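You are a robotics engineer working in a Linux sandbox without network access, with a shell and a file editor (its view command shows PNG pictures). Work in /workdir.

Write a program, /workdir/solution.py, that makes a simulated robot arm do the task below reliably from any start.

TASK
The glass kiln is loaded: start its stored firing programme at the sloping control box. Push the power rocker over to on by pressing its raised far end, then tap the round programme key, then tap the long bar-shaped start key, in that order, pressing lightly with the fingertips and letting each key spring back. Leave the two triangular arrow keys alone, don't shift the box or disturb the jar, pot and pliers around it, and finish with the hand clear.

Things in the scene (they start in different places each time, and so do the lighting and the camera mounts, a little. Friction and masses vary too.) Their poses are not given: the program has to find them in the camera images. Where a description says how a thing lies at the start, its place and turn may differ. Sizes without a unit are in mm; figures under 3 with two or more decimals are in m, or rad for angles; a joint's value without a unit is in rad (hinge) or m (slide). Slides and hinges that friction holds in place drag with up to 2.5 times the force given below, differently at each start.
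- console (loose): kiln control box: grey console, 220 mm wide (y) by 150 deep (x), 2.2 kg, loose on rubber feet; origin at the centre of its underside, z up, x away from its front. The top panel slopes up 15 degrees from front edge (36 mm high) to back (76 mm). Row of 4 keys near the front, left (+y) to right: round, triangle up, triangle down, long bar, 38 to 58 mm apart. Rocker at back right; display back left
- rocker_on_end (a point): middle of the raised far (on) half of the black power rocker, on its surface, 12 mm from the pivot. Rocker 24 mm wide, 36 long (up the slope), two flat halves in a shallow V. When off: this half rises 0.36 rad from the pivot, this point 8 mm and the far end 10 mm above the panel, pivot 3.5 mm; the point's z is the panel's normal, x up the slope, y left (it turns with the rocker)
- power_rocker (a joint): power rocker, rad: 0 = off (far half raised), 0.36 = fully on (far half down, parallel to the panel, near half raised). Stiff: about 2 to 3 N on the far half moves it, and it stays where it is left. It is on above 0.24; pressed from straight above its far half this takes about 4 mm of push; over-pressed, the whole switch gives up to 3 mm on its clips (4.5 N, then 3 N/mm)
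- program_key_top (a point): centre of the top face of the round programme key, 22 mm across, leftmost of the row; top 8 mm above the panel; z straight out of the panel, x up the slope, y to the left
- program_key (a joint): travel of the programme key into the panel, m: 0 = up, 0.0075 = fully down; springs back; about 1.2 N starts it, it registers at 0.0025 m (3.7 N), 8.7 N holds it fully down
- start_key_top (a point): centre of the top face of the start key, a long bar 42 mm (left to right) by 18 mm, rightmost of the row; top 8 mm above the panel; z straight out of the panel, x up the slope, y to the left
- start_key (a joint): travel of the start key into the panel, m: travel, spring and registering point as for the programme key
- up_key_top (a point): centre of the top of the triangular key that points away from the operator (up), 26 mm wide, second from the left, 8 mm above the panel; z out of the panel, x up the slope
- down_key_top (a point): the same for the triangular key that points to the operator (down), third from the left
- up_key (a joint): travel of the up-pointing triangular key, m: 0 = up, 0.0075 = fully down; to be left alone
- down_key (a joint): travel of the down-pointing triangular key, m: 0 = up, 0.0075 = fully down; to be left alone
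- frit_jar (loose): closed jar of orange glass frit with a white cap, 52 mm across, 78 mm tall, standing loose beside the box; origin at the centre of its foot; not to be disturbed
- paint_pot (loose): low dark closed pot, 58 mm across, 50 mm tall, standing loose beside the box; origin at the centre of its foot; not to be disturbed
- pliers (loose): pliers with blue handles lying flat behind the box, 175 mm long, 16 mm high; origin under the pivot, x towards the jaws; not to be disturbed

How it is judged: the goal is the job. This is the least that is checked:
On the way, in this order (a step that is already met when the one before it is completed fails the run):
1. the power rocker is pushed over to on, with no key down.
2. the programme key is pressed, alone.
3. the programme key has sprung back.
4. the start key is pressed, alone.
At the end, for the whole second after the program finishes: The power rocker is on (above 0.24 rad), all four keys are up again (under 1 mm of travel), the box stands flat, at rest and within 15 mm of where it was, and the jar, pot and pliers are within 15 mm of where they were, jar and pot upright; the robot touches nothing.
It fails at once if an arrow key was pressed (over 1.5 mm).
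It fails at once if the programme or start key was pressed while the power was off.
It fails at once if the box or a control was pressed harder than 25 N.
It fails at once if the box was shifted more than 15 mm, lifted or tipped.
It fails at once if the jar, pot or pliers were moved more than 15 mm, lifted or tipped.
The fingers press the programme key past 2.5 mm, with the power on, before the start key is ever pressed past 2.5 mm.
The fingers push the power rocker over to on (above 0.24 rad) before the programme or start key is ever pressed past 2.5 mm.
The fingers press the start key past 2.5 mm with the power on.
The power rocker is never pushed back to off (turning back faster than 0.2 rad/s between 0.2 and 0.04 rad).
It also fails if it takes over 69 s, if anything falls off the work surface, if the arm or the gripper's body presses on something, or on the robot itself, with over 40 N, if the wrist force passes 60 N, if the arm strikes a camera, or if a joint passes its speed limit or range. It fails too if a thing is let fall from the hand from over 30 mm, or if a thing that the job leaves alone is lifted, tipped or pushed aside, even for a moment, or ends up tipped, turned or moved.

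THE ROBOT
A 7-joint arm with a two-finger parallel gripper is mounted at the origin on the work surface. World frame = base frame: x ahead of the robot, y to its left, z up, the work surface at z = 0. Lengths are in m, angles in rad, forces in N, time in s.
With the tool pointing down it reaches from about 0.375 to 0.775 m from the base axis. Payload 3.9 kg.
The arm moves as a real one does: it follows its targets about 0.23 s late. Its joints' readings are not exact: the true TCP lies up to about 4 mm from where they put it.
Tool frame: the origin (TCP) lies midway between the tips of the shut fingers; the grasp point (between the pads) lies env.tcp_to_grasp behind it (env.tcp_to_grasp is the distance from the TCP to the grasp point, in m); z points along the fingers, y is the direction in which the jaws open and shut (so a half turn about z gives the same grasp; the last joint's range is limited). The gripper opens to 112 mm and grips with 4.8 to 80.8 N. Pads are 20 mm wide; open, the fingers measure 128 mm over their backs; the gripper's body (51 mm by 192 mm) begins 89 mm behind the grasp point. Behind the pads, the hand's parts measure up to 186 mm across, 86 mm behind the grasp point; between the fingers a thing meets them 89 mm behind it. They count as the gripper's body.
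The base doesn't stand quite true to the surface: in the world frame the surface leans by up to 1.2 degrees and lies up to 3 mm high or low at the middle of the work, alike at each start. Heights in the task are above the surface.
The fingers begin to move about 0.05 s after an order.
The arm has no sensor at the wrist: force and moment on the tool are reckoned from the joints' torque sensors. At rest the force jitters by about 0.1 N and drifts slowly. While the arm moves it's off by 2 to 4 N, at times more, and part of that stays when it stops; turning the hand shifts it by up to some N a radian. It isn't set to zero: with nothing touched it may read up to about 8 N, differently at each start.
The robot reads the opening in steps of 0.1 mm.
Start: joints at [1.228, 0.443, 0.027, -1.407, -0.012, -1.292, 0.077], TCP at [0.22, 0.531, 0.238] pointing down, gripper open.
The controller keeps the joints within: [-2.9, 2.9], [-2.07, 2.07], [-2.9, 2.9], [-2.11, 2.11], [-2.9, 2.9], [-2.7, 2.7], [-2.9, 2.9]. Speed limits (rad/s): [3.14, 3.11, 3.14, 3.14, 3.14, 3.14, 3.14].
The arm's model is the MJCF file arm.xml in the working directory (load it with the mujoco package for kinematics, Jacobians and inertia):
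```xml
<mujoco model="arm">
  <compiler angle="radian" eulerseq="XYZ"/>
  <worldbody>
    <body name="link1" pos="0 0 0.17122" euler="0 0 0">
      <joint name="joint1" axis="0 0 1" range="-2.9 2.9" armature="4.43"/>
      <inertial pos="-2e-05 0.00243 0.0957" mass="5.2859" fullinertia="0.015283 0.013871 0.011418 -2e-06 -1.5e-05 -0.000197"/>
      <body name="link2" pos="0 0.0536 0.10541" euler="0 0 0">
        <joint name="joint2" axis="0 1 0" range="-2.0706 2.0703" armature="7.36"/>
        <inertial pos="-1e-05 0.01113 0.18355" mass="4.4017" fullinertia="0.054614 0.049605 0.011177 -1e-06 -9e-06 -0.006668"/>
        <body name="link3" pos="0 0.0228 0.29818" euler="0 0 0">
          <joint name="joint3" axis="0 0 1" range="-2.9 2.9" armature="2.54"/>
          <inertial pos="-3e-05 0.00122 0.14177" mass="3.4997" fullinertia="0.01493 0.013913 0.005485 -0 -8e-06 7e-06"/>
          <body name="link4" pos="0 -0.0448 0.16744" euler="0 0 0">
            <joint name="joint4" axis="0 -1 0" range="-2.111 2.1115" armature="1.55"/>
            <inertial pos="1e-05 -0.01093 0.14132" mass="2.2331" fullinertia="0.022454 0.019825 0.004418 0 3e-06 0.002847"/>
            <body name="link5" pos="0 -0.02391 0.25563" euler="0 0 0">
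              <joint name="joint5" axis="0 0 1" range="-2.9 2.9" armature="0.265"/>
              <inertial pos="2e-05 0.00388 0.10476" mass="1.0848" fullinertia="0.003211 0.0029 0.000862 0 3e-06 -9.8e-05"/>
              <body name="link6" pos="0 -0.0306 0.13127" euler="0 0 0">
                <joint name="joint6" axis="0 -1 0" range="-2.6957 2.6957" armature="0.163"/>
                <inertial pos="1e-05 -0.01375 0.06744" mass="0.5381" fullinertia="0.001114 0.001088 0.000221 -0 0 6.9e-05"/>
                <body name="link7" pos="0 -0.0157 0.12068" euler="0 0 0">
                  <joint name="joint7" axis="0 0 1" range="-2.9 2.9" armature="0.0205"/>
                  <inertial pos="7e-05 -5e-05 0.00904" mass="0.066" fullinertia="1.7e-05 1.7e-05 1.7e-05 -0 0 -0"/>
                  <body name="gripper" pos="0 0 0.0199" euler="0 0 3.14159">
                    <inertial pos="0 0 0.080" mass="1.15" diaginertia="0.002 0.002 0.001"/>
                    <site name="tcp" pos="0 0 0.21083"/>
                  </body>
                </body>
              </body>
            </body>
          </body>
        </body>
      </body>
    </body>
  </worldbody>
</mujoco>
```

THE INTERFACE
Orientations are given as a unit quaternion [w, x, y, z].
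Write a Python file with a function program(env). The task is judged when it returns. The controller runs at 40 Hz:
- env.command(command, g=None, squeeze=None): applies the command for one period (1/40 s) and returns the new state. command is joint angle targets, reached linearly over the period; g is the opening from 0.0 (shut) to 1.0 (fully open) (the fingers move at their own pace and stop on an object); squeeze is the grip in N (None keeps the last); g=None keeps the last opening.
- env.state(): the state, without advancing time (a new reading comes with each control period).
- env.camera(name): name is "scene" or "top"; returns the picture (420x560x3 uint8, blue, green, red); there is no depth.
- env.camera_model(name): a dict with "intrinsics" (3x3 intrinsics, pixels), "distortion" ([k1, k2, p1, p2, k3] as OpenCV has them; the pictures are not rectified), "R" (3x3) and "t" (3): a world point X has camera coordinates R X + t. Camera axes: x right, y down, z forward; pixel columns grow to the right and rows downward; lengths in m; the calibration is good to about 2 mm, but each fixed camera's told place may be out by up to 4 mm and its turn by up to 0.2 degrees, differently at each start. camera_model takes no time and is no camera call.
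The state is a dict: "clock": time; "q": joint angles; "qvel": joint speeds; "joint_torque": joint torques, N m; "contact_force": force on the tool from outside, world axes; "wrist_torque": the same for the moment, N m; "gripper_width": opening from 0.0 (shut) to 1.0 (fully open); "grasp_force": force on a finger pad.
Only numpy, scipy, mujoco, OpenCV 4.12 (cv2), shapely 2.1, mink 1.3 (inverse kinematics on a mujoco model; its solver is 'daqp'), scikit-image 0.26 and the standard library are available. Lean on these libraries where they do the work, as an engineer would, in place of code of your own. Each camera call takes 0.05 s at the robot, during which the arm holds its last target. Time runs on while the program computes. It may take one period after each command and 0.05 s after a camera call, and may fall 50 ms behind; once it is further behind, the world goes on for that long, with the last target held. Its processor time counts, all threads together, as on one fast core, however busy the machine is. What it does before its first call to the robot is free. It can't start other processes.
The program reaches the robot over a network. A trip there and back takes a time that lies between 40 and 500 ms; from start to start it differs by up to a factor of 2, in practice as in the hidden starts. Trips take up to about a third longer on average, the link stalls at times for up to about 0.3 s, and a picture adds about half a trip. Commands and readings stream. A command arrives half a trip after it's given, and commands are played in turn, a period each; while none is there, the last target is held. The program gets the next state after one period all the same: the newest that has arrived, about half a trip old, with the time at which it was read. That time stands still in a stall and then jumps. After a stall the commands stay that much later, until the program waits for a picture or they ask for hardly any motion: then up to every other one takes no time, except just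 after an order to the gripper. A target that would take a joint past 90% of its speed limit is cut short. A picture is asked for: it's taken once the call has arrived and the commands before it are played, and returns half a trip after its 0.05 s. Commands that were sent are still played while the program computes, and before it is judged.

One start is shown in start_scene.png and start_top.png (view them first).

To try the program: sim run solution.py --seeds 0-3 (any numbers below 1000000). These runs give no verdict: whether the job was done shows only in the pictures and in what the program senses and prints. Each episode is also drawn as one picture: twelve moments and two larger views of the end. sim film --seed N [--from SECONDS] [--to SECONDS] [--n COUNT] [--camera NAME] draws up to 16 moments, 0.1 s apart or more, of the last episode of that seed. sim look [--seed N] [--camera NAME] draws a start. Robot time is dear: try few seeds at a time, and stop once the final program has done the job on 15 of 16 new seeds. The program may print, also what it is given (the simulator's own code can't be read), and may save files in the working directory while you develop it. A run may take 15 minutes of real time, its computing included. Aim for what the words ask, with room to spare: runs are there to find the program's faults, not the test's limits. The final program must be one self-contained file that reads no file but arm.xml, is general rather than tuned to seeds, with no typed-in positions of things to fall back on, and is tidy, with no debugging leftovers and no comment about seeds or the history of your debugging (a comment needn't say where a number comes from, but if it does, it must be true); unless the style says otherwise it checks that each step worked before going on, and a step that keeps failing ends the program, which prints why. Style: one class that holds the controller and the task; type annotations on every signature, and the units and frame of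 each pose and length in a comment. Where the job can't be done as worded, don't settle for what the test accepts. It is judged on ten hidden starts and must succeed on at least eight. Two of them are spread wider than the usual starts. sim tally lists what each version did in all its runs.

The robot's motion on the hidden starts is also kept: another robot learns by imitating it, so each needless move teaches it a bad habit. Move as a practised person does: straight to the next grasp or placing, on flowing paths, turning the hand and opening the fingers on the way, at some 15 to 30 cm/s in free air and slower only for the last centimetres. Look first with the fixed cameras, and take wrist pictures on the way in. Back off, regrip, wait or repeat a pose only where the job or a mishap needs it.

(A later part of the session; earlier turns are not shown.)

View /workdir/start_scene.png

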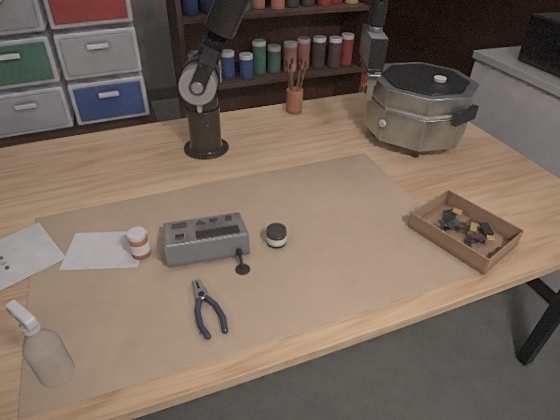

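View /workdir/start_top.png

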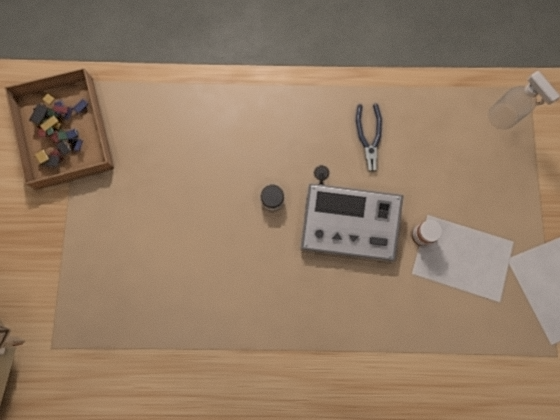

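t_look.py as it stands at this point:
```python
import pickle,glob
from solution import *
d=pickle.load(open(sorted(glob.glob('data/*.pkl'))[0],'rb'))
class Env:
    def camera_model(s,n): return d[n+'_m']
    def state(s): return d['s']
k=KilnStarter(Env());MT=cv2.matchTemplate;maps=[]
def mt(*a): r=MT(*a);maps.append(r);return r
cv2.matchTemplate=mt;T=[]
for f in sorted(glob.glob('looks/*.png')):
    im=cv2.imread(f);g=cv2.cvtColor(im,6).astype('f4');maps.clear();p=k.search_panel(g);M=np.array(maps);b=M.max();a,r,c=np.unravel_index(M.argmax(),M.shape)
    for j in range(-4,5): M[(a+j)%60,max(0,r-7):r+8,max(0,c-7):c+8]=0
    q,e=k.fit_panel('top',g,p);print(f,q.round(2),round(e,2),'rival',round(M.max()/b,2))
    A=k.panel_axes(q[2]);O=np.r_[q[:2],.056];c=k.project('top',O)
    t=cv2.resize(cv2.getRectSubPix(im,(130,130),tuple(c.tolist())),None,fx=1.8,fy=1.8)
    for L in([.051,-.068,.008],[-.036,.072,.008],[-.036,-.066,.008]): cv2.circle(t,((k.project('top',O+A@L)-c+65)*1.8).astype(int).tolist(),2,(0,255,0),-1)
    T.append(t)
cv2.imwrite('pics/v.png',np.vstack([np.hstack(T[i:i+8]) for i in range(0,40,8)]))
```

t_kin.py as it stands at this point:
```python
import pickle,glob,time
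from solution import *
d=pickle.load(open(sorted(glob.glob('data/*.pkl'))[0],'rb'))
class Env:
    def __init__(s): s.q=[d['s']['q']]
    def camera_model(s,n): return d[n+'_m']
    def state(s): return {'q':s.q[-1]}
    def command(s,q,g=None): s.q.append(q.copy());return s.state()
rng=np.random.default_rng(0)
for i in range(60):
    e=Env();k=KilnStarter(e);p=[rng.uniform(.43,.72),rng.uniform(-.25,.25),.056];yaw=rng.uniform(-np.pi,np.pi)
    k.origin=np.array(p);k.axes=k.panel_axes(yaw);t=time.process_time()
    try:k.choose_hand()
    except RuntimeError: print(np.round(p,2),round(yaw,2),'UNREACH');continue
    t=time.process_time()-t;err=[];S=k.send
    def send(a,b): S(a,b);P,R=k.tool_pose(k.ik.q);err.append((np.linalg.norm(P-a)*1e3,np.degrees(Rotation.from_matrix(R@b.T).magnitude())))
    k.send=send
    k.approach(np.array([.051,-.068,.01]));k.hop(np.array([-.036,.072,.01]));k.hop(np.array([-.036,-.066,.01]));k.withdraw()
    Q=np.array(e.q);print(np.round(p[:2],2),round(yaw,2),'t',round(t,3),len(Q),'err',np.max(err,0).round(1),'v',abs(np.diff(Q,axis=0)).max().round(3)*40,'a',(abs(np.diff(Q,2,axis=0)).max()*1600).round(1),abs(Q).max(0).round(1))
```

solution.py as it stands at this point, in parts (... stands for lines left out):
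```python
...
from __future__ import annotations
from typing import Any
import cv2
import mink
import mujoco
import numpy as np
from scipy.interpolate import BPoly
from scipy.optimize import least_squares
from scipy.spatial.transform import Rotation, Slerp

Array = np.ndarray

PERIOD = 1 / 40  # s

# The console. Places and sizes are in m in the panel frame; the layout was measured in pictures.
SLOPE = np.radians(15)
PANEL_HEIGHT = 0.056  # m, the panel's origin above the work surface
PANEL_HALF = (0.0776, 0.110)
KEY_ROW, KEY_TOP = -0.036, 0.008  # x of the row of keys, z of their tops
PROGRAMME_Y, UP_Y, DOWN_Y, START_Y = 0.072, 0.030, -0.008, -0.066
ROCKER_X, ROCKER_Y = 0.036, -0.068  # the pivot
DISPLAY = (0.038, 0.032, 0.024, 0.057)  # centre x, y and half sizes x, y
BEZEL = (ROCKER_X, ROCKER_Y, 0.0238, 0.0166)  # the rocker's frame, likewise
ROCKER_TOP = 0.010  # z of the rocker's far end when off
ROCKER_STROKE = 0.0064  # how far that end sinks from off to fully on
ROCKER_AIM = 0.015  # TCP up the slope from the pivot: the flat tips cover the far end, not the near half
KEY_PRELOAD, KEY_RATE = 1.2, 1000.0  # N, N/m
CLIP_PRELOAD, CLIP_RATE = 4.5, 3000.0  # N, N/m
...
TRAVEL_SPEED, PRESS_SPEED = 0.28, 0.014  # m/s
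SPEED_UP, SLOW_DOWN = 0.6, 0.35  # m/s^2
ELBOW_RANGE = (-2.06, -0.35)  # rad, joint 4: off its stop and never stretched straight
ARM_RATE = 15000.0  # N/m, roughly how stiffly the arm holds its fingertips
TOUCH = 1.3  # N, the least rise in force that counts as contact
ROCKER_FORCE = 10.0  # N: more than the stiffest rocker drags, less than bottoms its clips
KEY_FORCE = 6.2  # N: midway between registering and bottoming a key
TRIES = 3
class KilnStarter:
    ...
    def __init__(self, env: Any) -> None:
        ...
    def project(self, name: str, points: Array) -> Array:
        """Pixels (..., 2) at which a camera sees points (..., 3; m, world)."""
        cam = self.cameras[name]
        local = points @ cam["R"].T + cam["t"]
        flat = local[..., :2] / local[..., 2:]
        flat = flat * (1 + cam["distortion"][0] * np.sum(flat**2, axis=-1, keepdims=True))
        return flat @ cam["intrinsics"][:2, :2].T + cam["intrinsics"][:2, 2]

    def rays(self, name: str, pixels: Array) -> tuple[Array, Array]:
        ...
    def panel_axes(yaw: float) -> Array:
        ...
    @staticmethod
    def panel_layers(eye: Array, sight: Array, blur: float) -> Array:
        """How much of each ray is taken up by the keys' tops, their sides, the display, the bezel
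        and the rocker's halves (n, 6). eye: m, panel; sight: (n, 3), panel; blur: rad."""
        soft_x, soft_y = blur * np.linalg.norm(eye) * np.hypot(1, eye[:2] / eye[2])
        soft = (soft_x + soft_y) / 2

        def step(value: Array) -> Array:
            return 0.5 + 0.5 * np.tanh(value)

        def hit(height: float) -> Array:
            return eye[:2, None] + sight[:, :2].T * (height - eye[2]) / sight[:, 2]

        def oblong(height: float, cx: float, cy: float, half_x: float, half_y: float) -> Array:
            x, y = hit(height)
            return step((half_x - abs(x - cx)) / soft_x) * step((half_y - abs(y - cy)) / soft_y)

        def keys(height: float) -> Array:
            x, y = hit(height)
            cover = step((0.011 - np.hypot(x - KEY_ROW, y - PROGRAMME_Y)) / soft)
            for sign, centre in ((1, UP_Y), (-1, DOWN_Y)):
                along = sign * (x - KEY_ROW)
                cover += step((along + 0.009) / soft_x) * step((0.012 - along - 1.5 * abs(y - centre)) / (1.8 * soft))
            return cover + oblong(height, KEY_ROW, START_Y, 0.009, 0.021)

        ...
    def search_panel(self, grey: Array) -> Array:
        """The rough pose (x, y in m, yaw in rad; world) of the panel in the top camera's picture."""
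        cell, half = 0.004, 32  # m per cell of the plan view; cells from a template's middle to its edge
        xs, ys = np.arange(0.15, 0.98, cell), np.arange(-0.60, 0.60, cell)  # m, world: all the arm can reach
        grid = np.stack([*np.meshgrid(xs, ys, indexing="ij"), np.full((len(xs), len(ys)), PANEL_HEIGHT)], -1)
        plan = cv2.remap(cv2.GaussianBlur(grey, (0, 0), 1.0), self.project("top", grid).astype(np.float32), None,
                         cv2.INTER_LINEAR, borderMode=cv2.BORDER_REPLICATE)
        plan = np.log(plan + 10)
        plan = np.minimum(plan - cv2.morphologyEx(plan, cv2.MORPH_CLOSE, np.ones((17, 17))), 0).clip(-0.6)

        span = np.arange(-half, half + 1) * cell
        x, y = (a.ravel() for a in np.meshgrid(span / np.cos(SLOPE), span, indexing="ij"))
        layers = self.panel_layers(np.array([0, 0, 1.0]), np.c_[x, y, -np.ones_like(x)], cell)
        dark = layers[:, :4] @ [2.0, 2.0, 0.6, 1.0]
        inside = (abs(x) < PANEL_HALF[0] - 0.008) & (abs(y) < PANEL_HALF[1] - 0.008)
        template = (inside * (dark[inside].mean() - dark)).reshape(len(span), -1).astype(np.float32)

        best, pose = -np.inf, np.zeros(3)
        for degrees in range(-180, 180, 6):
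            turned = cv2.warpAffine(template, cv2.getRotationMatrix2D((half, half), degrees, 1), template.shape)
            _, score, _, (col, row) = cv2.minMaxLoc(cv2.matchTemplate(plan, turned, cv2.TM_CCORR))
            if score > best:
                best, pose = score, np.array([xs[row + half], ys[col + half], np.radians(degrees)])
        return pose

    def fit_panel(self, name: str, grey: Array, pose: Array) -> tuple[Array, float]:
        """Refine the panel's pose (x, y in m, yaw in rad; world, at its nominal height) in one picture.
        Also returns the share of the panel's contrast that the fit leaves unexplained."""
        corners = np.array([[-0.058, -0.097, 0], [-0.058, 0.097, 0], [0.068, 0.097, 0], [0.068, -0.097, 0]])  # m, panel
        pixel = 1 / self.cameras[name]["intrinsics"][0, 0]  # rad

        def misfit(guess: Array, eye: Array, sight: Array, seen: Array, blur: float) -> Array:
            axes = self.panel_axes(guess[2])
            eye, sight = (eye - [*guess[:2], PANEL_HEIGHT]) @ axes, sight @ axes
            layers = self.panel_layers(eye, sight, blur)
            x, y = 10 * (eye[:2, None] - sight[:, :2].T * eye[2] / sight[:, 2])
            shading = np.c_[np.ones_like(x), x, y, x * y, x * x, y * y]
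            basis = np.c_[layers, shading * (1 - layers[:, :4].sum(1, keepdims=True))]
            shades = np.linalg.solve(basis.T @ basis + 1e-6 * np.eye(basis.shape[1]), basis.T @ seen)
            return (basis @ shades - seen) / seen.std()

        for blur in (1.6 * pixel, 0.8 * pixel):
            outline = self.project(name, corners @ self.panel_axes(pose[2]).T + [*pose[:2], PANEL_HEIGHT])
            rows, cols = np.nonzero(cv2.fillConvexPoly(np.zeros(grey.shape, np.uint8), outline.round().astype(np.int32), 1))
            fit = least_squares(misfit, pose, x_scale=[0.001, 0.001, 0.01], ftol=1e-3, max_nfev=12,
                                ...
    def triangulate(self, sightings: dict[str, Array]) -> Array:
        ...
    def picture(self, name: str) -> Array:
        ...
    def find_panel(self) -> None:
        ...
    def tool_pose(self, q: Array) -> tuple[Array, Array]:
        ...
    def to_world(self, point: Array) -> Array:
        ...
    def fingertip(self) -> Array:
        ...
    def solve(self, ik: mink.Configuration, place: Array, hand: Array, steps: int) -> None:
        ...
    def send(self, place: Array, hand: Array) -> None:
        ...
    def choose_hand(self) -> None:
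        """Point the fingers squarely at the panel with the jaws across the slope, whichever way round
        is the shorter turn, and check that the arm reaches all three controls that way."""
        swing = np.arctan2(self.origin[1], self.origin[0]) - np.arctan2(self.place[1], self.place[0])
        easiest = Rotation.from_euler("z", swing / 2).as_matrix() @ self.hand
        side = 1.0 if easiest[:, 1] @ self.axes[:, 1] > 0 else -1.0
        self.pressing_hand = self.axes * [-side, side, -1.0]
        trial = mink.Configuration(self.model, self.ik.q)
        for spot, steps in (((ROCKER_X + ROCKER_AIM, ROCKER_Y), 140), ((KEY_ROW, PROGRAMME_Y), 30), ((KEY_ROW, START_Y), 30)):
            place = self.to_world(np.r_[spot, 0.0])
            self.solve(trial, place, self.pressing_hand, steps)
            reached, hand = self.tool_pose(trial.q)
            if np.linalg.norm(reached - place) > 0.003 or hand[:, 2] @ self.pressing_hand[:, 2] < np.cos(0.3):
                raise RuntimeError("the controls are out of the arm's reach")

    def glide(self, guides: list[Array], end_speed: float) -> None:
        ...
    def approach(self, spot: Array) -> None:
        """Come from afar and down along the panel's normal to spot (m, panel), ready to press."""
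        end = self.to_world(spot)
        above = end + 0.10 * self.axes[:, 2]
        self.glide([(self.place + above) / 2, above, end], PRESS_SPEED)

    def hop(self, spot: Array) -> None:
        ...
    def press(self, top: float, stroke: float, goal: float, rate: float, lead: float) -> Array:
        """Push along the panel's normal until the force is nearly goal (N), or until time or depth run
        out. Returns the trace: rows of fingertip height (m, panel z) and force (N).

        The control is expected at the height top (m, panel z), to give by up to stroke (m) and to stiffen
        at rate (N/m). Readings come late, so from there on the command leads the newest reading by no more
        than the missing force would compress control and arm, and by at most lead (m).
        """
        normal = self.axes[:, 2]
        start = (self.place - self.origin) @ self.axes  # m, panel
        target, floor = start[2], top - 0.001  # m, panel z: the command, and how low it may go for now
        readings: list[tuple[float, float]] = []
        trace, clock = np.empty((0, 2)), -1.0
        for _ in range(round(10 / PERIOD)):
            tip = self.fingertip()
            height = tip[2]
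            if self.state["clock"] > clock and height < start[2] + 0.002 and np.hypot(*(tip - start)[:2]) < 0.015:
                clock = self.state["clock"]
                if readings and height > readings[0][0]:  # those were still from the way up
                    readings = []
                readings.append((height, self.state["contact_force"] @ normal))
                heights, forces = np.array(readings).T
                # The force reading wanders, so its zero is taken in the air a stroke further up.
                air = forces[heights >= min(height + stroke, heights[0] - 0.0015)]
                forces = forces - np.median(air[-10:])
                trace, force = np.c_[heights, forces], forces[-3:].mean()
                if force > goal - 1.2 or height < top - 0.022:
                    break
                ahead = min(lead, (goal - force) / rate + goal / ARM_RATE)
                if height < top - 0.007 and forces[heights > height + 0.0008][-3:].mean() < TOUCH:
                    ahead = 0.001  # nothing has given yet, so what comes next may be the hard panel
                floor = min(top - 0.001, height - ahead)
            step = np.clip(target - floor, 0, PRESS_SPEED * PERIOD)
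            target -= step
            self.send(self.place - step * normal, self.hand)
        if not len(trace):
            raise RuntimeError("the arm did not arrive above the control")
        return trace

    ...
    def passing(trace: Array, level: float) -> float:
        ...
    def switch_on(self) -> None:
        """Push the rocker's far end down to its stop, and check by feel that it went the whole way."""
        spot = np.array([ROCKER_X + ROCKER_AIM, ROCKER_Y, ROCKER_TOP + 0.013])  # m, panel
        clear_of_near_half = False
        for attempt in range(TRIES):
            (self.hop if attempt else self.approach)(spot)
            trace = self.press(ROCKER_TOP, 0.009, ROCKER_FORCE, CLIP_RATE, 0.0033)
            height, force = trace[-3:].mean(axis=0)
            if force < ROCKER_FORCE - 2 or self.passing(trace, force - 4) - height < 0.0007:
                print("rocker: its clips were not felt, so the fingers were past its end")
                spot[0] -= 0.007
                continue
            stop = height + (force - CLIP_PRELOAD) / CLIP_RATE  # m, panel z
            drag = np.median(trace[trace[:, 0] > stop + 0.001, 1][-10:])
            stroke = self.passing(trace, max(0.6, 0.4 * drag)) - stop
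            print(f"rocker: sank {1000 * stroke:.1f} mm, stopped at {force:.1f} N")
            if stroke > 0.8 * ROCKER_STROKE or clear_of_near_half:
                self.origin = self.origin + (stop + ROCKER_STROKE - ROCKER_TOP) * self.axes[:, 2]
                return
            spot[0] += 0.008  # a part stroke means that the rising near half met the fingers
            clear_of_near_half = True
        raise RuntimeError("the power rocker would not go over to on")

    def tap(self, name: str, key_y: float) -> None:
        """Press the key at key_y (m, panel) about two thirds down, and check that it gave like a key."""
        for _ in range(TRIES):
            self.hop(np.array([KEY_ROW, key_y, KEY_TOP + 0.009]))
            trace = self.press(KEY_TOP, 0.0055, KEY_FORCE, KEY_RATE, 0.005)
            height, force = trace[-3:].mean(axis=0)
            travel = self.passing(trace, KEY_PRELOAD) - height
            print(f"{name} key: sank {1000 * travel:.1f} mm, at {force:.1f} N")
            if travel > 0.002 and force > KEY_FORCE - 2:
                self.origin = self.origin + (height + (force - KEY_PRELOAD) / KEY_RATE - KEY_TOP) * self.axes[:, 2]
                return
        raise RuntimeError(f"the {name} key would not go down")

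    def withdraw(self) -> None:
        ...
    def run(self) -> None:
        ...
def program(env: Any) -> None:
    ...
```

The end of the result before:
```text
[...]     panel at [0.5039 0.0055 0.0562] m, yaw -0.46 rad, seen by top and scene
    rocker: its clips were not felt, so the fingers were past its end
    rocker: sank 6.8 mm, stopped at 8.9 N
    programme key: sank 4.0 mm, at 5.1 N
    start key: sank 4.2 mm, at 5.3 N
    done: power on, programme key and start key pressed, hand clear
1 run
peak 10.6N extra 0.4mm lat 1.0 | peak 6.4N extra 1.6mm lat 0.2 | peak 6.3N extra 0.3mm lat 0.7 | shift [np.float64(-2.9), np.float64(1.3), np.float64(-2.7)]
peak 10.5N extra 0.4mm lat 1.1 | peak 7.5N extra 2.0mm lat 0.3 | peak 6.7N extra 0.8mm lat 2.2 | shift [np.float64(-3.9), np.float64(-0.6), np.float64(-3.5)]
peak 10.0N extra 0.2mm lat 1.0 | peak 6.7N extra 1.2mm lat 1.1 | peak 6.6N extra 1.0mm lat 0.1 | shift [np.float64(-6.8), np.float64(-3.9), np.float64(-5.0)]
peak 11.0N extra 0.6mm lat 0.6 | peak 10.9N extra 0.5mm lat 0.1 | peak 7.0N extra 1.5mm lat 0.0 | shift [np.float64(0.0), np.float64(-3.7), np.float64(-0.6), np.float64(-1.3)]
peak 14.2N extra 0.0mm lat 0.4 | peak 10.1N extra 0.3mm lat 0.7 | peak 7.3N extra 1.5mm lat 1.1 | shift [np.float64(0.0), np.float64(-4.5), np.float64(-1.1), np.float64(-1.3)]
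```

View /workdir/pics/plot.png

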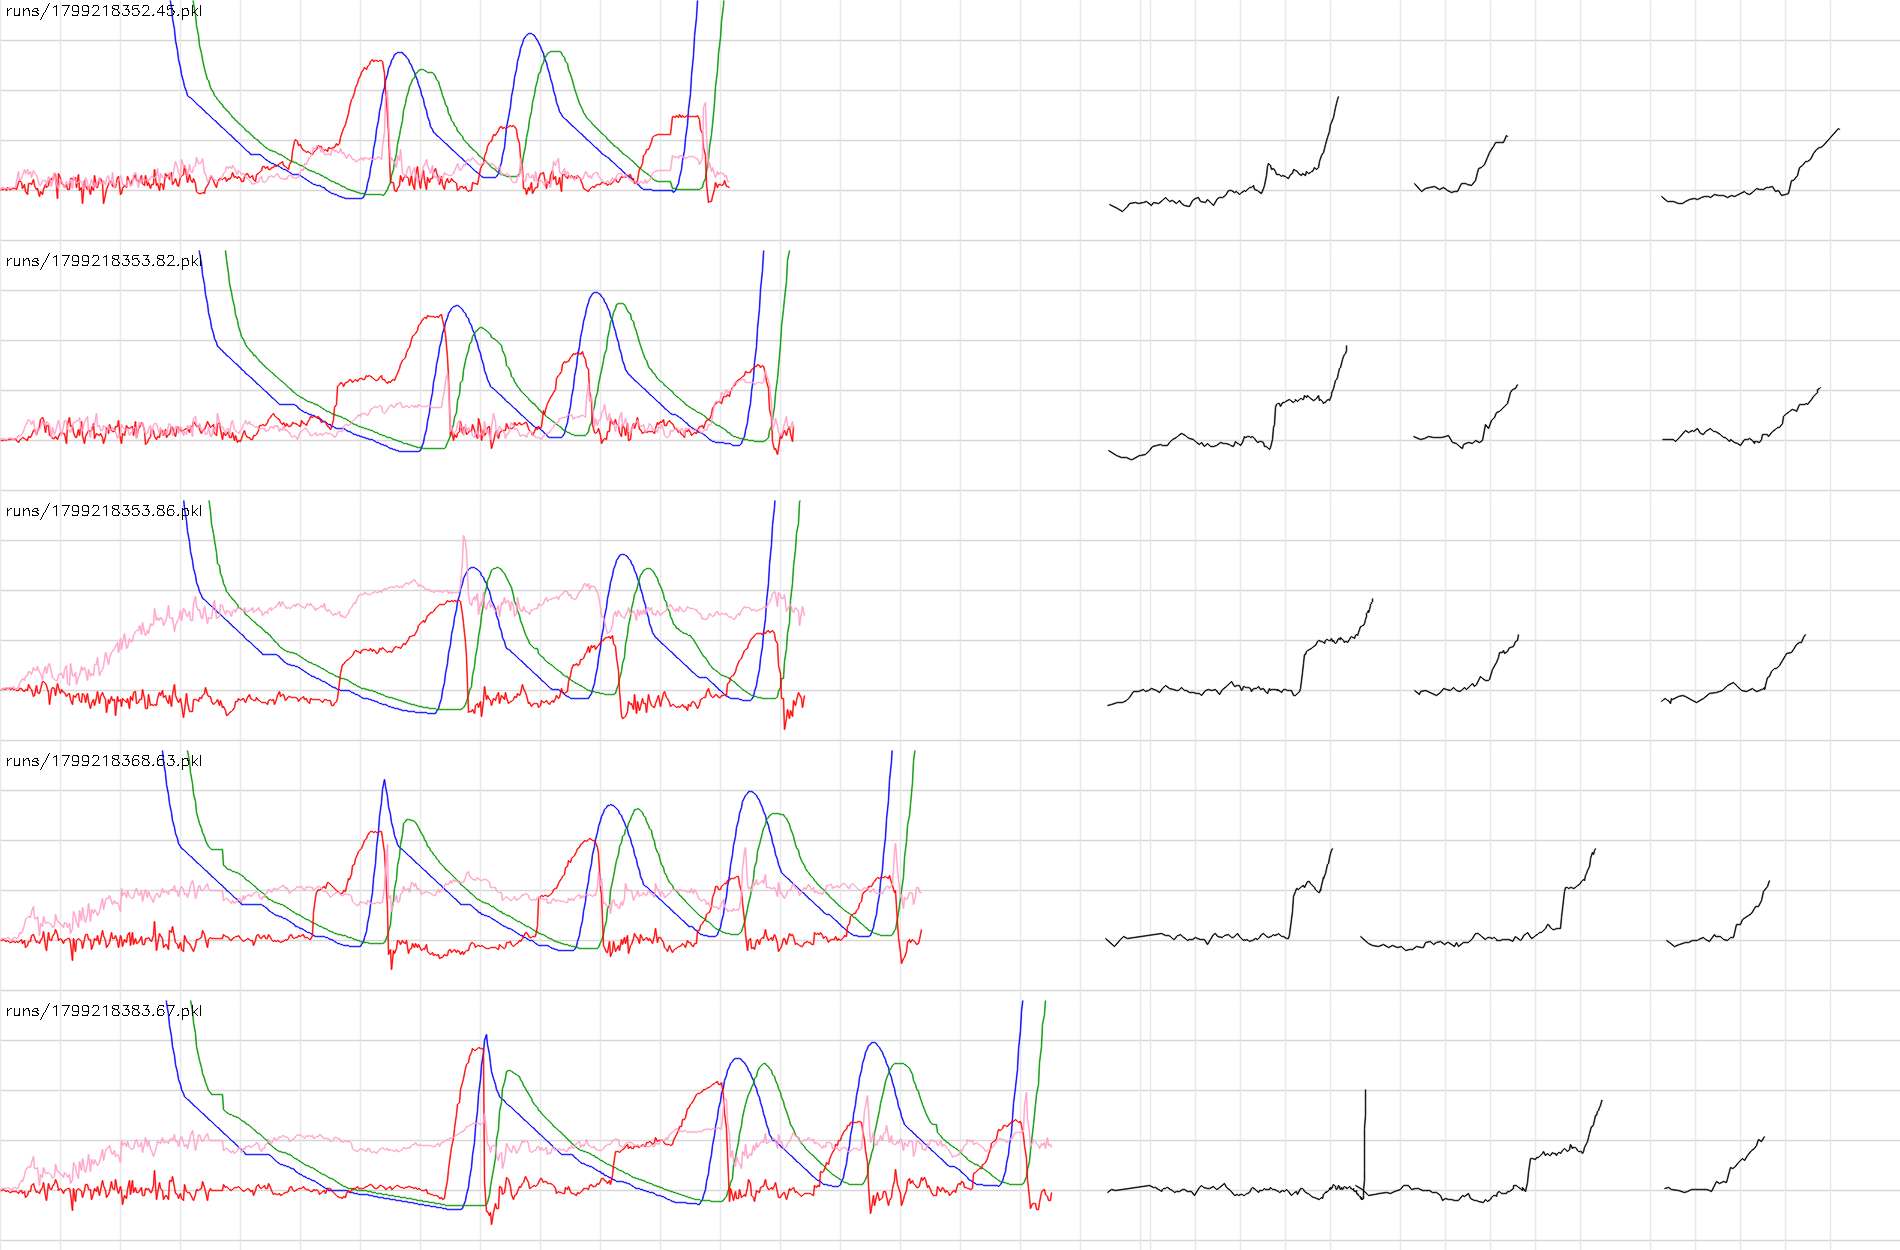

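```bash
cd /workdir; python - <<'E'
s=open('solution.py').read()
a=s.index('        local = points @ cam');b=s.index('    def rays')
s=s[:a]+'''        pixels, _ = cv2.projectPoints(points.reshape(-1, 3), cv2.Rodrigues(cam["R"])[0], cam["t"],
                                      cam["intrinsics"], cam["distortion"])
        return pixels.reshape(*points.shape[:-1], 2)

'''+s[b:]
s=s.replace("PANEL_HALF = (0.0776, 0.110)\n","PANEL_HALF = (0.0776, 0.110)  # half sizes x, y\n")
s=s.replace("0.072, 0.030, -0.008, -0.066\n","0.072, 0.030, -0.008, -0.066  # y of each key\n")
s=s.replace("the layout was measured in pictures.","the controls' places were measured in pictures.")
s=s.replace("SLOPE = np.radians(15)\n","SLOPE = np.radians(15)  # rad\n").replace("# Motion.","# Motion and touch.")
s=s.replace("np.minimum(plan - cv2.morphologyEx(plan, cv2.MORPH_CLOSE, np.ones((17, 17))), 0).clip(-0.6)","-cv2.morphologyEx(plan, cv2.MORPH_BLACKHAT, np.ones((17, 17))).clip(0, 0.6)  # small dark things only")
s=s.replace("span = np.arange(-half, half + 1) * cell\n","span = np.arange(-half, half + 1) * cell  # m, from the panel's origin as seen from above\n")
s=s.replace("        dark = layers[:, :4] @ [2.0, 2.0, 0.6, 1.0]\n","        dark = layers[:, :4] @ [2.0, 2.0, 0.6, 1.0]  # the keys count most: other things resemble the display\n")
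s=s.replace("""        def step(value: Array) -> Array:
""","""        def step(value: Array) -> Array:
            \"\"\"A blurred edge: 0 well below zero, 1 well above.\"\"\"
""").replace("""        def hit(height: float) -> Array:
""","""        def hit(height: float) -> Array:
            \"\"\"Where (x and y rows; m, panel) the rays cross a height (m, panel z).\"\"\"
""").replace("""half_y: float) -> Array:
""","""half_y: float) -> Array:
            \"\"\"The cover of a rectangle at a height, with its centre and half sizes (m, panel).\"\"\"
""").replace("""        def keys(height: float) -> Array:
""","""        def keys(height: float) -> Array:
            \"\"\"The cover of the four keys' outlines at a height (m, panel z).\"\"\"
""").replace("""seen: Array, blur: float) -> Array:
""","""seen: Array, blur: float) -> Array:
            \"\"\"Grey levels drawn for the pose guess minus those seen along the rays from eye (m, world).\"\"\"
""")
s=s.replace("            height = tip[2]\n","            height = tip[2]  # m, panel z\n").replace("stop + 0.001, 1][-10:])\n","stop + 0.001, 1][-10:])  # N\n").replace("0.4 * drag)) - stop\n","0.4 * drag)) - stop  # m\n").replace("KEY_PRELOAD) - height\n","KEY_PRELOAD) - height  # m\n")
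s=s.replace("+ 0.10 * self.axes[:, 2]\n","+ 0.10 * self.axes[:, 2]  # m, world\n")
s=s.replace("""        for spot, steps in (((ROCKER_X + ROCKER_AIM, ROCKER_Y), 140), ((KEY_ROW, PROGRAMME_Y), 30), ((KEY_ROW, START_Y), 30)):
            place = self.to_world(np.r_[spot, 0.0])
            self.solve(trial, place, self.pressing_hand, steps)""","""        for spot in ((ROCKER_X + ROCKER_AIM, ROCKER_Y), (KEY_ROW, PROGRAMME_Y), (KEY_ROW, START_Y)):  # m, panel
            place = self.to_world(np.r_[spot, 0.0])
            self.solve(trial, place, self.pressing_hand, 140)""")
s=s.replace("""            rows, cols = np.nonzero(cv2.fillConvexPoly(np.zeros(grey.shape, np.uint8), outline.round().astype(np.int32), 1))
""","""            mask = cv2.fillConvexPoly(np.zeros(grey.shape, np.uint8), outline.round().astype(np.int32), 1)
            rows, cols = np.nonzero(mask)
""")
open('solution.py','w').write(s)
E
cat solution.py; OMP_NUM_THREADS=1 python t_look.py | awk '{print $(NF-2), $NF}' | sort | tail -3;  OMP_NUM_THREADS=1 python t_kin.py | grep -c UNREACH; sim run solution.py --seeds 1000-1007 | grep -v -e printed
```

```text
"""Start the kiln's firing programme: power rocker on, programme key, start key.

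Frames
  world  the robot's base frame: x ahead, y left, z up.
  panel  origin in the middle of the console's sloping top: x up the slope, y left, z out of it.
  tool   origin between the shut fingertips, z along the fingers, y the way the jaws open.
Lengths are in m, angles in rad, forces in N and times in s unless a comment says otherwise.
"""
from __future__ import annotations

from typing import Any

import cv2
import mink
import mujoco
import numpy as np
from scipy.interpolate import BPoly
from scipy.optimize import least_squares
from scipy.spatial.transform import Rotation, Slerp

Array = np.ndarray

PERIOD = 1 / 40  # s

# The console. Places and sizes are in m in the panel frame; the controls' places were measured in pictures.
SLOPE = np.radians(15)  # rad
PANEL_HEIGHT = 0.056  # m, the panel's origin above the work surface
PANEL_HALF = (0.0776, 0.110)  # half sizes x, y
KEY_ROW, KEY_TOP = -0.036, 0.008  # x of the row of keys, z of their tops
PROGRAMME_Y, UP_Y, DOWN_Y, START_Y = 0.072, 0.030, -0.008, -0.066  # y of each key
ROCKER_X, ROCKER_Y = 0.036, -0.068  # the pivot
DISPLAY = (0.038, 0.032, 0.024, 0.057)  # centre x, y and half sizes x, y
BEZEL = (ROCKER_X, ROCKER_Y, 0.0238, 0.0166)  # the rocker's frame, likewise
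ROCKER_TOP = 0.010  # z of the rocker's far end when off
ROCKER_STROKE = 0.0064  # how far that end sinks from off to fully on
ROCKER_AIM = 0.015  # TCP up the slope from the pivot: the flat tips cover the far end, not the near half
KEY_PRELOAD, KEY_RATE = 1.2, 1000.0  # N, N/m
CLIP_PRELOAD, CLIP_RATE = 4.5, 3000.0  # N, N/m

# Motion and touch.
TRAVEL_SPEED, PRESS_SPEED = 0.28, 0.014  # m/s
SPEED_UP, SLOW_DOWN = 0.6, 0.35  # m/s^2
ELBOW_RANGE = (-2.06, -0.35)  # rad, joint 4: off its stop and never stretched straight
ARM_RATE = 15000.0  # N/m, roughly how stiffly the arm holds its fingertips
TOUCH = 1.3  # N, the least rise in force that counts as contact
ROCKER_FORCE = 10.0  # N: more than the stiffest rocker drags, less than bottoms its clips
KEY_FORCE = 6.2  # N: midway between registering and bottoming a key
TRIES = 3


class KilnStarter:
    """Finds the console with the fixed cameras and works its controls with the shut fingertips."""

    def __init__(self, env: Any) -> None:
        self.env = env
        self.model = mujoco.MjModel.from_xml_path("arm.xml")
        self.model.joint("joint4").range = ELBOW_RANGE
        self.data = mujoco.MjData(self.model)
        self.ik = mink.Configuration(self.model)
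        # The place outranks the turn: at the edge of its reach the hand leans a little and still arrives.
        self.tool_task = mink.FrameTask("tcp", "site", position_cost=1.0, orientation_cost=0.03)
        self.posture_task = mink.PostureTask(self.model, cost=[0, 0, 0.01, 0, 0, 0, 0])
        self.limits = [mink.ConfigurationLimit(self.model),
                       mink.VelocityLimit(self.model, {f"joint{i}": 2.0 for i in range(1, 8)})]
        self.cameras = {name: env.camera_model(name) for name in ("top", "scene")}
        self.state = env.state()
        self.ik.update(self.state["q"])
        self.posture_task.set_target(self.state["q"])
        self.place, self.hand = self.tool_pose(self.state["q"])  # commanded TCP (m) and tool axes, world
        self.origin, self.axes = np.zeros(3), np.eye(3)  # the panel's origin (m) and axes, world
        self.pressing_hand = self.hand  # tool axes, world, for working the controls

    # ------------------------------------------------------------------ cameras

    def project(self, name: str, points: Array) -> Array:
        """Pixels (..., 2) at which a camera sees points (..., 3; m, world)."""
        cam = self.cameras[name]
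        pixels, _ = cv2.projectPoints(points.reshape(-1, 3), cv2.Rodrigues(cam["R"])[0], cam["t"],
                                      cam["intrinsics"], cam["distortion"])
        return pixels.reshape(*points.shape[:-1], 2)

    def rays(self, name: str, pixels: Array) -> tuple[Array, Array]:
        """A camera's place (m, world) and the directions (n, 3; world) of its pixels (n, 2)."""
        cam = self.cameras[name]
        flat = cv2.undistortPoints(pixels[:, None].astype(float), cam["intrinsics"], cam["distortion"])[:, 0]
        return -cam["R"].T @ cam["t"], np.c_[flat, np.ones(len(flat))] @ cam["R"]

    @staticmethod
    def panel_axes(yaw: float) -> Array:
        """The panel's axes (columns, world) when the console is turned by yaw (rad, about world z)."""
        return Rotation.from_euler("ZY", [yaw, -SLOPE]).as_matrix()

    @staticmethod
    def panel_layers(eye: Array, sight: Array, blur: float) -> Array:
        """How much of each ray is taken up by the keys' tops, their sides, the display, the bezel
        and the rocker's halves (n, 6). eye: m, panel; sight: (n, 3), panel; blur: rad."""
        soft_x, soft_y = blur * np.linalg.norm(eye) * np.hypot(1, eye[:2] / eye[2])
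        soft = (soft_x + soft_y) / 2

        def step(value: Array) -> Array:
            """A blurred edge: 0 well below zero, 1 well above."""
            return 0.5 + 0.5 * np.tanh(value)

        def hit(height: float) -> Array:
            """Where (x and y rows; m, panel) the rays cross a height (m, panel z)."""
            return eye[:2, None] + sight[:, :2].T * (height - eye[2]) / sight[:, 2]

        def oblong(height: float, cx: float, cy: float, half_x: float, half_y: float) -> Array:
            """The cover of a rectangle at a height, with its centre and half sizes (m, panel)."""
            x, y = hit(height)
            return step((half_x - abs(x - cx)) / soft_x) * step((half_y - abs(y - cy)) / soft_y)

        def keys(height: float) -> Array:
            """The cover of the four keys' outlines at a height (m, panel z)."""
            x, y = hit(height)
            cover = step((0.011 - np.hypot(x - KEY_ROW, y - PROGRAMME_Y)) / soft)
            for sign, centre in ((1, UP_Y), (-1, DOWN_Y)):
                along = sign * (x - KEY_ROW)
                cover += step((along + 0.009) / soft_x) * step((0.012 - along - 1.5 * abs(y - centre)) / (1.8 * soft))
            return cover + oblong(height, KEY_ROW, START_Y, 0.009, 0.021)

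        tops = keys(KEY_TOP)
        return np.c_[tops, np.maximum(keys(0.002) - tops, 0), oblong(0.002, *DISPLAY), oblong(0.002, *BEZEL),
                     oblong(0.0035, ROCKER_X - 0.009, ROCKER_Y, 0.009, 0.012),
                     oblong(0.007, ROCKER_X + 0.0085, ROCKER_Y, 0.0085, 0.012)]

    def search_panel(self, grey: Array) -> Array:
        """The rough pose (x, y in m, yaw in rad; world) of the panel in the top camera's picture."""
        cell, half = 0.004, 32  # m per cell of the plan view; cells from a template's middle to its edge
        xs, ys = np.arange(0.15, 0.98, cell), np.arange(-0.60, 0.60, cell)  # m, world: all the arm can reach
        grid = np.stack([*np.meshgrid(xs, ys, indexing="ij"), np.full((len(xs), len(ys)), PANEL_HEIGHT)], -1)
        plan = cv2.remap(cv2.GaussianBlur(grey, (0, 0), 1.0), self.project("top", grid).astype(np.float32), None,
                         cv2.INTER_LINEAR, borderMode=cv2.BORDER_REPLICATE)
        plan = np.log(plan + 10)
        plan = -cv2.morphologyEx(plan, cv2.MORPH_BLACKHAT, np.ones((17, 17))).clip(0, 0.6)  # small dark things only

        span = np.arange(-half, half + 1) * cell  # m, from the panel's origin as seen from above
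        x, y = (a.ravel() for a in np.meshgrid(span / np.cos(SLOPE), span, indexing="ij"))
        layers = self.panel_layers(np.array([0, 0, 1.0]), np.c_[x, y, -np.ones_like(x)], cell)
        dark = layers[:, :4] @ [2.0, 2.0, 0.6, 1.0]  # the keys count most: other things resemble the display
        inside = (abs(x) < PANEL_HALF[0] - 0.008) & (abs(y) < PANEL_HALF[1] - 0.008)
        template = (inside * (dark[inside].mean() - dark)).reshape(len(span), -1).astype(np.float32)

        best, pose = -np.inf, np.zeros(3)
        for degrees in range(-180, 180, 6):
            turned = cv2.warpAffine(template, cv2.getRotationMatrix2D((half, half), degrees, 1), template.shape)
            _, score, _, (col, row) = cv2.minMaxLoc(cv2.matchTemplate(plan, turned, cv2.TM_CCORR))
            if score > best:
                best, pose = score, np.array([xs[row + half], ys[col + half], np.radians(degrees)])
        return pose

    def fit_panel(self, name: str, grey: Array, pose: Array) -> tuple[Array, float]:
        """Refine the panel's pose (x, y in m, yaw in rad; world, at its nominal height) in one picture.
        Also returns the share of the panel's contrast that the fit leaves unexplained."""
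        corners = np.array([[-0.058, -0.097, 0], [-0.058, 0.097, 0], [0.068, 0.097, 0], [0.068, -0.097, 0]])  # m, panel
        pixel = 1 / self.cameras[name]["intrinsics"][0, 0]  # rad

        def misfit(guess: Array, eye: Array, sight: Array, seen: Array, blur: float) -> Array:
            """Grey levels drawn for the pose guess minus those seen along the rays from eye (m, world)."""
            axes = self.panel_axes(guess[2])
            eye, sight = (eye - [*guess[:2], PANEL_HEIGHT]) @ axes, sight @ axes
            layers = self.panel_layers(eye, sight, blur)
            x, y = 10 * (eye[:2, None] - sight[:, :2].T * eye[2] / sight[:, 2])
            shading = np.c_[np.ones_like(x), x, y, x * y, x * x, y * y]
            basis = np.c_[layers, shading * (1 - layers[:, :4].sum(1, keepdims=True))]
            shades = np.linalg.solve(basis.T @ basis + 1e-6 * np.eye(basis.shape[1]), basis.T @ seen)
            return (basis @ shades - seen) / seen.std()

        for blur in (1.6 * pixel, 0.8 * pixel):
            outline = self.project(name, corners @ self.panel_axes(pose[2]).T + [*pose[:2], PANEL_HEIGHT])
            mask = cv2.fillConvexPoly(np.zeros(grey.shape, np.uint8), outline.round().astype(np.int32), 1)
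            rows, cols = np.nonzero(mask)
            fit = least_squares(misfit, pose, x_scale=[0.001, 0.001, 0.01], ftol=1e-3, max_nfev=12,
                                args=(*self.rays(name, np.c_[cols, rows]), grey[rows, cols], blur))
            pose = fit.x
        return pose, float(fit.fun.std())

    def triangulate(self, sightings: dict[str, Array]) -> Array:
        """The panel's origin (m, world) that best suits the cameras' sightings of it (m, world) and its
        nominal height. A camera's ray and that height are each good to some 3 mm, so they weigh alike."""
        rows, values = [np.array([[0, 0, 1.0]])], [np.array([PANEL_HEIGHT])]
        for name, point in sightings.items():
            cam = self.cameras[name]
            ray = point + cam["R"].T @ cam["t"]
            rows.append(np.eye(3) - np.outer(ray, ray) / (ray @ ray))
            values.append(rows[-1] @ point)
        return np.linalg.lstsq(np.vstack(rows), np.concatenate(values), rcond=None)[0]

    def picture(self, name: str) -> Array:
        """A new picture in grey levels."""
        return cv2.cvtColor(self.env.camera(name), cv2.COLOR_BGR2GRAY).astype(np.float32)

    def find_panel(self) -> None:
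        """Set the panel's pose from the top camera, helped by the scene camera if that sees it well."""
        for _ in range(TRIES):
            grey = self.picture("top")
            pose, misfit = self.fit_panel("top", grey, self.search_panel(grey))
            if misfit < 0.45:
                break
        else:
            raise RuntimeError("the top camera does not show the control box")
        sightings = {"top": np.r_[pose[:2], PANEL_HEIGHT]}
        second, misfit = self.fit_panel("scene", self.picture("scene"), pose)
        if misfit < 0.65 and np.linalg.norm(second[:2] - pose[:2]) < 0.025 and abs(second[2] - pose[2]) < 0.05:
            sightings["scene"] = np.r_[second[:2], PANEL_HEIGHT]
        self.origin, self.axes = self.triangulate(sightings), self.panel_axes(pose[2])
        print(f"panel at {self.origin.round(4)} m, yaw {pose[2]:.2f} rad, seen by {' and '.join(sightings)}")

    # ------------------------------------------------------------------ arm

    def tool_pose(self, q: Array) -> tuple[Array, Array]:
        """The TCP's place (m, world) and the tool's axes (columns, world) at joint angles q (rad)."""
        self.data.qpos[:] = q
        mujoco.mj_kinematics(self.model, self.data)
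        site = self.data.site("tcp")
        return site.xpos.copy(), site.xmat.reshape(3, 3).copy()

    def to_world(self, point: Array) -> Array:
        """A point (m, panel) in m, world."""
        return self.origin + self.axes @ point

    def fingertip(self) -> Array:
        """Where the newest joint readings put the TCP (m, panel)."""
        return (self.tool_pose(self.state["q"])[0] - self.origin) @ self.axes

    def solve(self, ik: mink.Configuration, place: Array, hand: Array, steps: int) -> None:
        """Step ik towards the TCP place (m, world) and the tool axes hand (world)."""
        self.tool_task.set_target(mink.SE3.from_rotation_and_translation(mink.SO3.from_matrix(hand), place))
        tasks = [self.tool_task, self.posture_task]
        for _ in range(steps):
            ik.integrate_inplace(mink.solve_ik(ik, tasks, PERIOD / 2, "daqp", 1e-4, limits=self.limits), PERIOD / 2)

    def send(self, place: Array, hand: Array) -> None:
        """Command the TCP place (m, world) and the tool axes hand (world) for one period, fingers shut."""
        self.solve(self.ik, place, hand, 2)
        self.place, self.hand = place, hand
        self.state = self.env.command(self.ik.q, g=0.0)

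    def choose_hand(self) -> None:
        """Point the fingers squarely at the panel with the jaws across the slope, whichever way round
        is the shorter turn, and check that the arm reaches all three controls that way."""
        swing = np.arctan2(self.origin[1], self.origin[0]) - np.arctan2(self.place[1], self.place[0])
        easiest = Rotation.from_euler("z", swing / 2).as_matrix() @ self.hand
        side = 1.0 if easiest[:, 1] @ self.axes[:, 1] > 0 else -1.0
        self.pressing_hand = self.axes * [-side, side, -1.0]
        trial = mink.Configuration(self.model, self.ik.q)
        for spot in ((ROCKER_X + ROCKER_AIM, ROCKER_Y), (KEY_ROW, PROGRAMME_Y), (KEY_ROW, START_Y)):  # m, panel
            place = self.to_world(np.r_[spot, 0.0])
            self.solve(trial, place, self.pressing_hand, 140)
            reached, hand = self.tool_pose(trial.q)
            if np.linalg.norm(reached - place) > 0.003 or hand[:, 2] @ self.pressing_hand[:, 2] < np.cos(0.3):
                raise RuntimeError("the controls are out of the arm's reach")

    def glide(self, guides: list[Array], end_speed: float) -> None:
        """Follow the cubic Bezier curve from the commanded place through three guides (m, world),
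        turning into the pressing posture on the way and arriving at end_speed (m/s)."""
        curve = BPoly(np.array([self.place, *guides])[:, None], [0, 1])
        knots = np.linspace(0, 1, 200)
        lengths = np.r_[0, np.cumsum(np.linalg.norm(np.diff(curve(knots), axis=0), axis=1))]  # m
        turn = Slerp([0, 1], Rotation.from_matrix([self.hand, self.pressing_hand]))
        done, speed, total = 0.0, 0.0, lengths[-1]
        while done < total:
            speed = min(TRAVEL_SPEED, speed + SPEED_UP * PERIOD, np.sqrt(end_speed**2 + 2 * SLOW_DOWN * (total - done)))
            done = min(total, done + speed * PERIOD)
            share = min(1.0, done / (0.9 * total))
            self.send(curve(np.interp(done, lengths, knots)), turn(share**2 * (3 - 2 * share)).as_matrix())

    def approach(self, spot: Array) -> None:
        """Come from afar and down along the panel's normal to spot (m, panel), ready to press."""
        end = self.to_world(spot)
        above = end + 0.10 * self.axes[:, 2]  # m, world
        self.glide([(self.place + above) / 2, above, end], PRESS_SPEED)

    def hop(self, spot: Array) -> None:
        """Lift straight off a control and arch over the others to spot (m, panel), ready to press."""
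        end, normal = self.to_world(spot), self.axes[:, 2]
        self.glide([self.place + 0.045 * normal, end + 0.030 * normal, end], PRESS_SPEED)

    def press(self, top: float, stroke: float, goal: float, rate: float, lead: float) -> Array:
        """Push along the panel's normal until the force is nearly goal (N), or until time or depth run
        out. Returns the trace: rows of fingertip height (m, panel z) and force (N).

        The control is expected at the height top (m, panel z), to give by up to stroke (m) and to stiffen
        at rate (N/m). Readings come late, so from there on the command leads the newest reading by no more
        than the missing force would compress control and arm, and by at most lead (m).
        """
        normal = self.axes[:, 2]
        start = (self.place - self.origin) @ self.axes  # m, panel
        target, floor = start[2], top - 0.001  # m, panel z: the command, and how low it may go for now
        readings: list[tuple[float, float]] = []
        trace, clock = np.empty((0, 2)), -1.0
        for _ in range(round(10 / PERIOD)):
            tip = self.fingertip()
            height = tip[2]  # m, panel z
            if self.state["clock"] > clock and height < start[2] + 0.002 and np.hypot(*(tip - start)[:2]) < 0.015:
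                clock = self.state["clock"]
                if readings and height > readings[0][0]:  # those were still from the way up
                    readings = []
                readings.append((height, self.state["contact_force"] @ normal))
                heights, forces = np.array(readings).T
                # The force reading wanders, so its zero is taken in the air a stroke further up.
                air = forces[heights >= min(height + stroke, heights[0] - 0.0015)]
                forces = forces - np.median(air[-10:])
                trace, force = np.c_[heights, forces], forces[-3:].mean()
                if force > goal - 1.2 or height < top - 0.022:
                    break
                ahead = min(lead, (goal - force) / rate + goal / ARM_RATE)
                if height < top - 0.007 and forces[heights > height + 0.0008][-3:].mean() < TOUCH:
                    ahead = 0.001  # nothing has given yet, so what comes next may be the hard panel
                floor = min(top - 0.001, height - ahead)
            step = np.clip(target - floor, 0, PRESS_SPEED * PERIOD)
            target -= step
            self.send(self.place - step * normal, self.hand)
        if not len(trace):
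            raise RuntimeError("the arm did not arrive above the control")
        return trace

    # ------------------------------------------------------------------ task

    @staticmethod
    def passing(trace: Array, level: float) -> float:
        """The height (m, panel z) at which, in a trace's last 12 mm, the force went from mostly under
        level (N) to mostly over."""
        heights, forces = trace[trace[:, 0] < trace[-1, 0] + 0.012].T
        return float(heights[np.argmin(np.cumsum(forces - level))])

    def switch_on(self) -> None:
        """Push the rocker's far end down to its stop, and check by feel that it went the whole way."""
        spot = np.array([ROCKER_X + ROCKER_AIM, ROCKER_Y, ROCKER_TOP + 0.013])  # m, panel
        clear_of_near_half = False
        for attempt in range(TRIES):
            (self.hop if attempt else self.approach)(spot)
            trace = self.press(ROCKER_TOP, 0.009, ROCKER_FORCE, CLIP_RATE, 0.0033)
            height, force = trace[-3:].mean(axis=0)
            if force < ROCKER_FORCE - 2 or self.passing(trace, force - 4) - height < 0.0007:
                print("rocker: its clips were not felt, so the fingers were past its end")
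                spot[0] -= 0.007
                continue
            stop = height + (force - CLIP_PRELOAD) / CLIP_RATE  # m, panel z
            drag = np.median(trace[trace[:, 0] > stop + 0.001, 1][-10:])  # N
            stroke = self.passing(trace, max(0.6, 0.4 * drag)) - stop  # m
            print(f"rocker: sank {1000 * stroke:.1f} mm, stopped at {force:.1f} N")
            if stroke > 0.8 * ROCKER_STROKE or clear_of_near_half:
                self.origin = self.origin + (stop + ROCKER_STROKE - ROCKER_TOP) * self.axes[:, 2]
                return
            spot[0] += 0.008  # a part stroke means that the rising near half met the fingers
            clear_of_near_half = True
        raise RuntimeError("the power rocker would not go over to on")

    def tap(self, name: str, key_y: float) -> None:
        """Press the key at key_y (m, panel) about two thirds down, and check that it gave like a key."""
        for _ in range(TRIES):
            self.hop(np.array([KEY_ROW, key_y, KEY_TOP + 0.009]))
            trace = self.press(KEY_TOP, 0.0055, KEY_FORCE, KEY_RATE, 0.005)
            height, force = trace[-3:].mean(axis=0)
            travel = self.passing(trace, KEY_PRELOAD) - height  # m
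            print(f"{name} key: sank {1000 * travel:.1f} mm, at {force:.1f} N")
            if travel > 0.002 and force > KEY_FORCE - 2:
                self.origin = self.origin + (height + (force - KEY_PRELOAD) / KEY_RATE - KEY_TOP) * self.axes[:, 2]
                return
        raise RuntimeError(f"the {name} key would not go down")

    def withdraw(self) -> None:
        """Lift the hand straight off the panel, and check that it got clear."""
        self.glide([self.place + rise * self.axes[:, 2] for rise in (0.03, 0.06, 0.09)], 0.0)
        for _ in range(round(3 / PERIOD)):
            if self.fingertip()[2] > 0.06:
                return
            self.send(self.place, self.hand)
        raise RuntimeError("the hand did not get clear of the panel")

    def run(self) -> None:
        """Do the whole task; a step that keeps failing ends it, with the hand lifted off the panel."""
        self.find_panel()
        self.choose_hand()
        try:
            self.switch_on()
            self.tap("programme", PROGRAMME_Y)
            self.tap("start", START_Y)
        finally:
            self.withdraw()


def program(env: Any) -> None:
    """Start the kiln, or print why that could not be done."""
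    try:
        KilnStarter(env).run()
    except RuntimeError as reason:
        print(f"stopped: {reason}")
    else:
        print("done: power on, programme key and start key pressed, hand clear")
0.26 0.51
0.26 0.52
0.27 0.53
0
seed 1000: ran (14.66 s, 0.07 s of it while the program computed)
  peaks (forces smoothed over 0.04 s; joint_speed as a share of its limit): {'wrist_N': 9.45, 'joint_speed': 0.32}
    panel at [ 0.6353 -0.1076  0.0558] m, yaw 1.61 rad, seen by top and scene
    rocker: sank 5.9 mm, stopped at 8.8 N
    programme key: sank 3.9 mm, at 5.1 N
    start key: sank 3.3 mm, at 5.1 N
    done: power on, programme key and start key pressed, hand clear
seed 1001: ran (15.07 s, 0.07 s of it while the program computed)
  peaks (forces smoothed over 0.04 s; joint_speed as a share of its limit): {'wrist_N': 9.55, 'joint_speed': 0.21}
    panel at [ 0.6114 -0.1597  0.0554] m, yaw 2.30 rad, seen by top and scene
    rocker: sank 6.1 mm, stopped at 9.0 N
    programme key: sank 5.3 mm, at 5.1 N
    start key: sank 4.0 mm, at 5.2 N
    done: power on, programme key and start key pressed, hand clear
seed 1002: ran (14.19 s, 0.08 s of it while the program computed)
  peaks (forces smoothed over 0.04 s; joint_speed as a share of its limit): {'wrist_N': 10.3, 'joint_speed': 0.31}
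    panel at [0.5238 0.122  0.0572] m, yaw -1.06 rad, seen by top and scene
    rocker: sank 5.9 mm, stopped at 8.8 N
    programme key: sank 3.3 mm, at 5.2 N
    start key: sank 4.6 mm, at 5.1 N
    done: power on, programme key and start key pressed, hand clear
seed 1003: ran (14.02 s, 0.07 s of it while the program computed)
  peaks (forces smoothed over 0.04 s; joint_speed as a share of its limit): {'wrist_N': 10.34, 'joint_speed': 0.26}
    panel at [0.5764 0.0843 0.0578] m, yaw -1.79 rad, seen by top and scene
    rocker: sank 6.0 mm, stopped at 9.2 N
    programme key: sank 3.9 mm, at 5.0 N
    start key: sank 4.4 mm, at 5.0 N
    done: power on, programme key and start key pressed, hand clear
seed 1004: ran (14.39 s, 0.08 s of it while the program computed)
  peaks (forces smoothed over 0.04 s; joint_speed as a share of its limit): {'wrist_N': 11.46, 'joint_speed': 0.26}
    panel at [ 0.5871 -0.0376  0.0535] m, yaw -0.80 rad, seen by top and scene
    rocker: sank 6.7 mm, stopped at 8.9 N
    programme key: sank 3.0 mm, at 5.2 N
    start key: sank 4.7 mm, at 5.2 N
    done: power on, programme key and start key pressed, hand clear
seed 1005: ran (11.91 s, 0.07 s of it while the program computed)
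  peaks (forces smoothed over 0.04 s; joint_speed as a share of its limit): {'wrist_N': 10.0, 'joint_speed': 0.29}
    panel at [0.4394 0.2225 0.0531] m, yaw 0.20 rad, seen by top and scene
    rocker: sank 6.1 mm, stopped at 8.9 N
    programme key: sank 3.5 mm, at 5.2 N
    start key: sank 4.3 mm, at 5.1 N
    done: power on, programme key and start key pressed, hand clear
seed 1006: ran (13.61 s, 0.07 s of it while the program computed)
  peaks (forces smoothed over 0.04 s; joint_speed as a share of its limit): {'wrist_N': 11.48, 'joint_speed': 0.24}
    panel at [ 0.655  -0.0148  0.0559] m, yaw -3.00 rad, seen by top and scene
    rocker: sank 6.5 mm, stopped at 8.8 N
    programme key: sank 3.7 mm, at 5.0 N
    start key: sank 3.3 mm, at 5.1 N
    done: power on, programme key and start key pressed, hand clear
seed 1007: ran (13.64 s, 0.08 s of it while the program computed)
  peaks (forces smoothed over 0.04 s; joint_speed as a share of its limit): {'wrist_N': 11.72, 'joint_speed': 0.32}
    panel at [0.4736 0.258  0.0549] m, yaw -1.17 rad, seen by top and scene
    rocker: sank 6.8 mm, stopped at 8.9 N
    programme key: sank 4.6 mm, at 5.1 N
    start key: sank 3.7 mm, at 5.1 N
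    done: power on, programme key and start key pressed, hand clear
seed 1000 drawn, picture: /workdir/pics/film_40_1000.png
seed 1001 drawn, picture: /workdir/pics/film_40_1001.png
seed 1002 drawn, picture: /workdir/pics/film_40_1002.png
seed 1003 drawn, picture: /workdir/pics/film_40_1003.png
seed 1004 drawn, picture: /workdir/pics/film_40_1004.png
seed 1005 drawn, picture: /workdir/pics/film_40_1005.png
seed 1006 drawn, picture: /workdir/pics/film_40_1006.png
seed 1007 drawn, picture: /workdir/pics/film_40_1007.png
8 run
```

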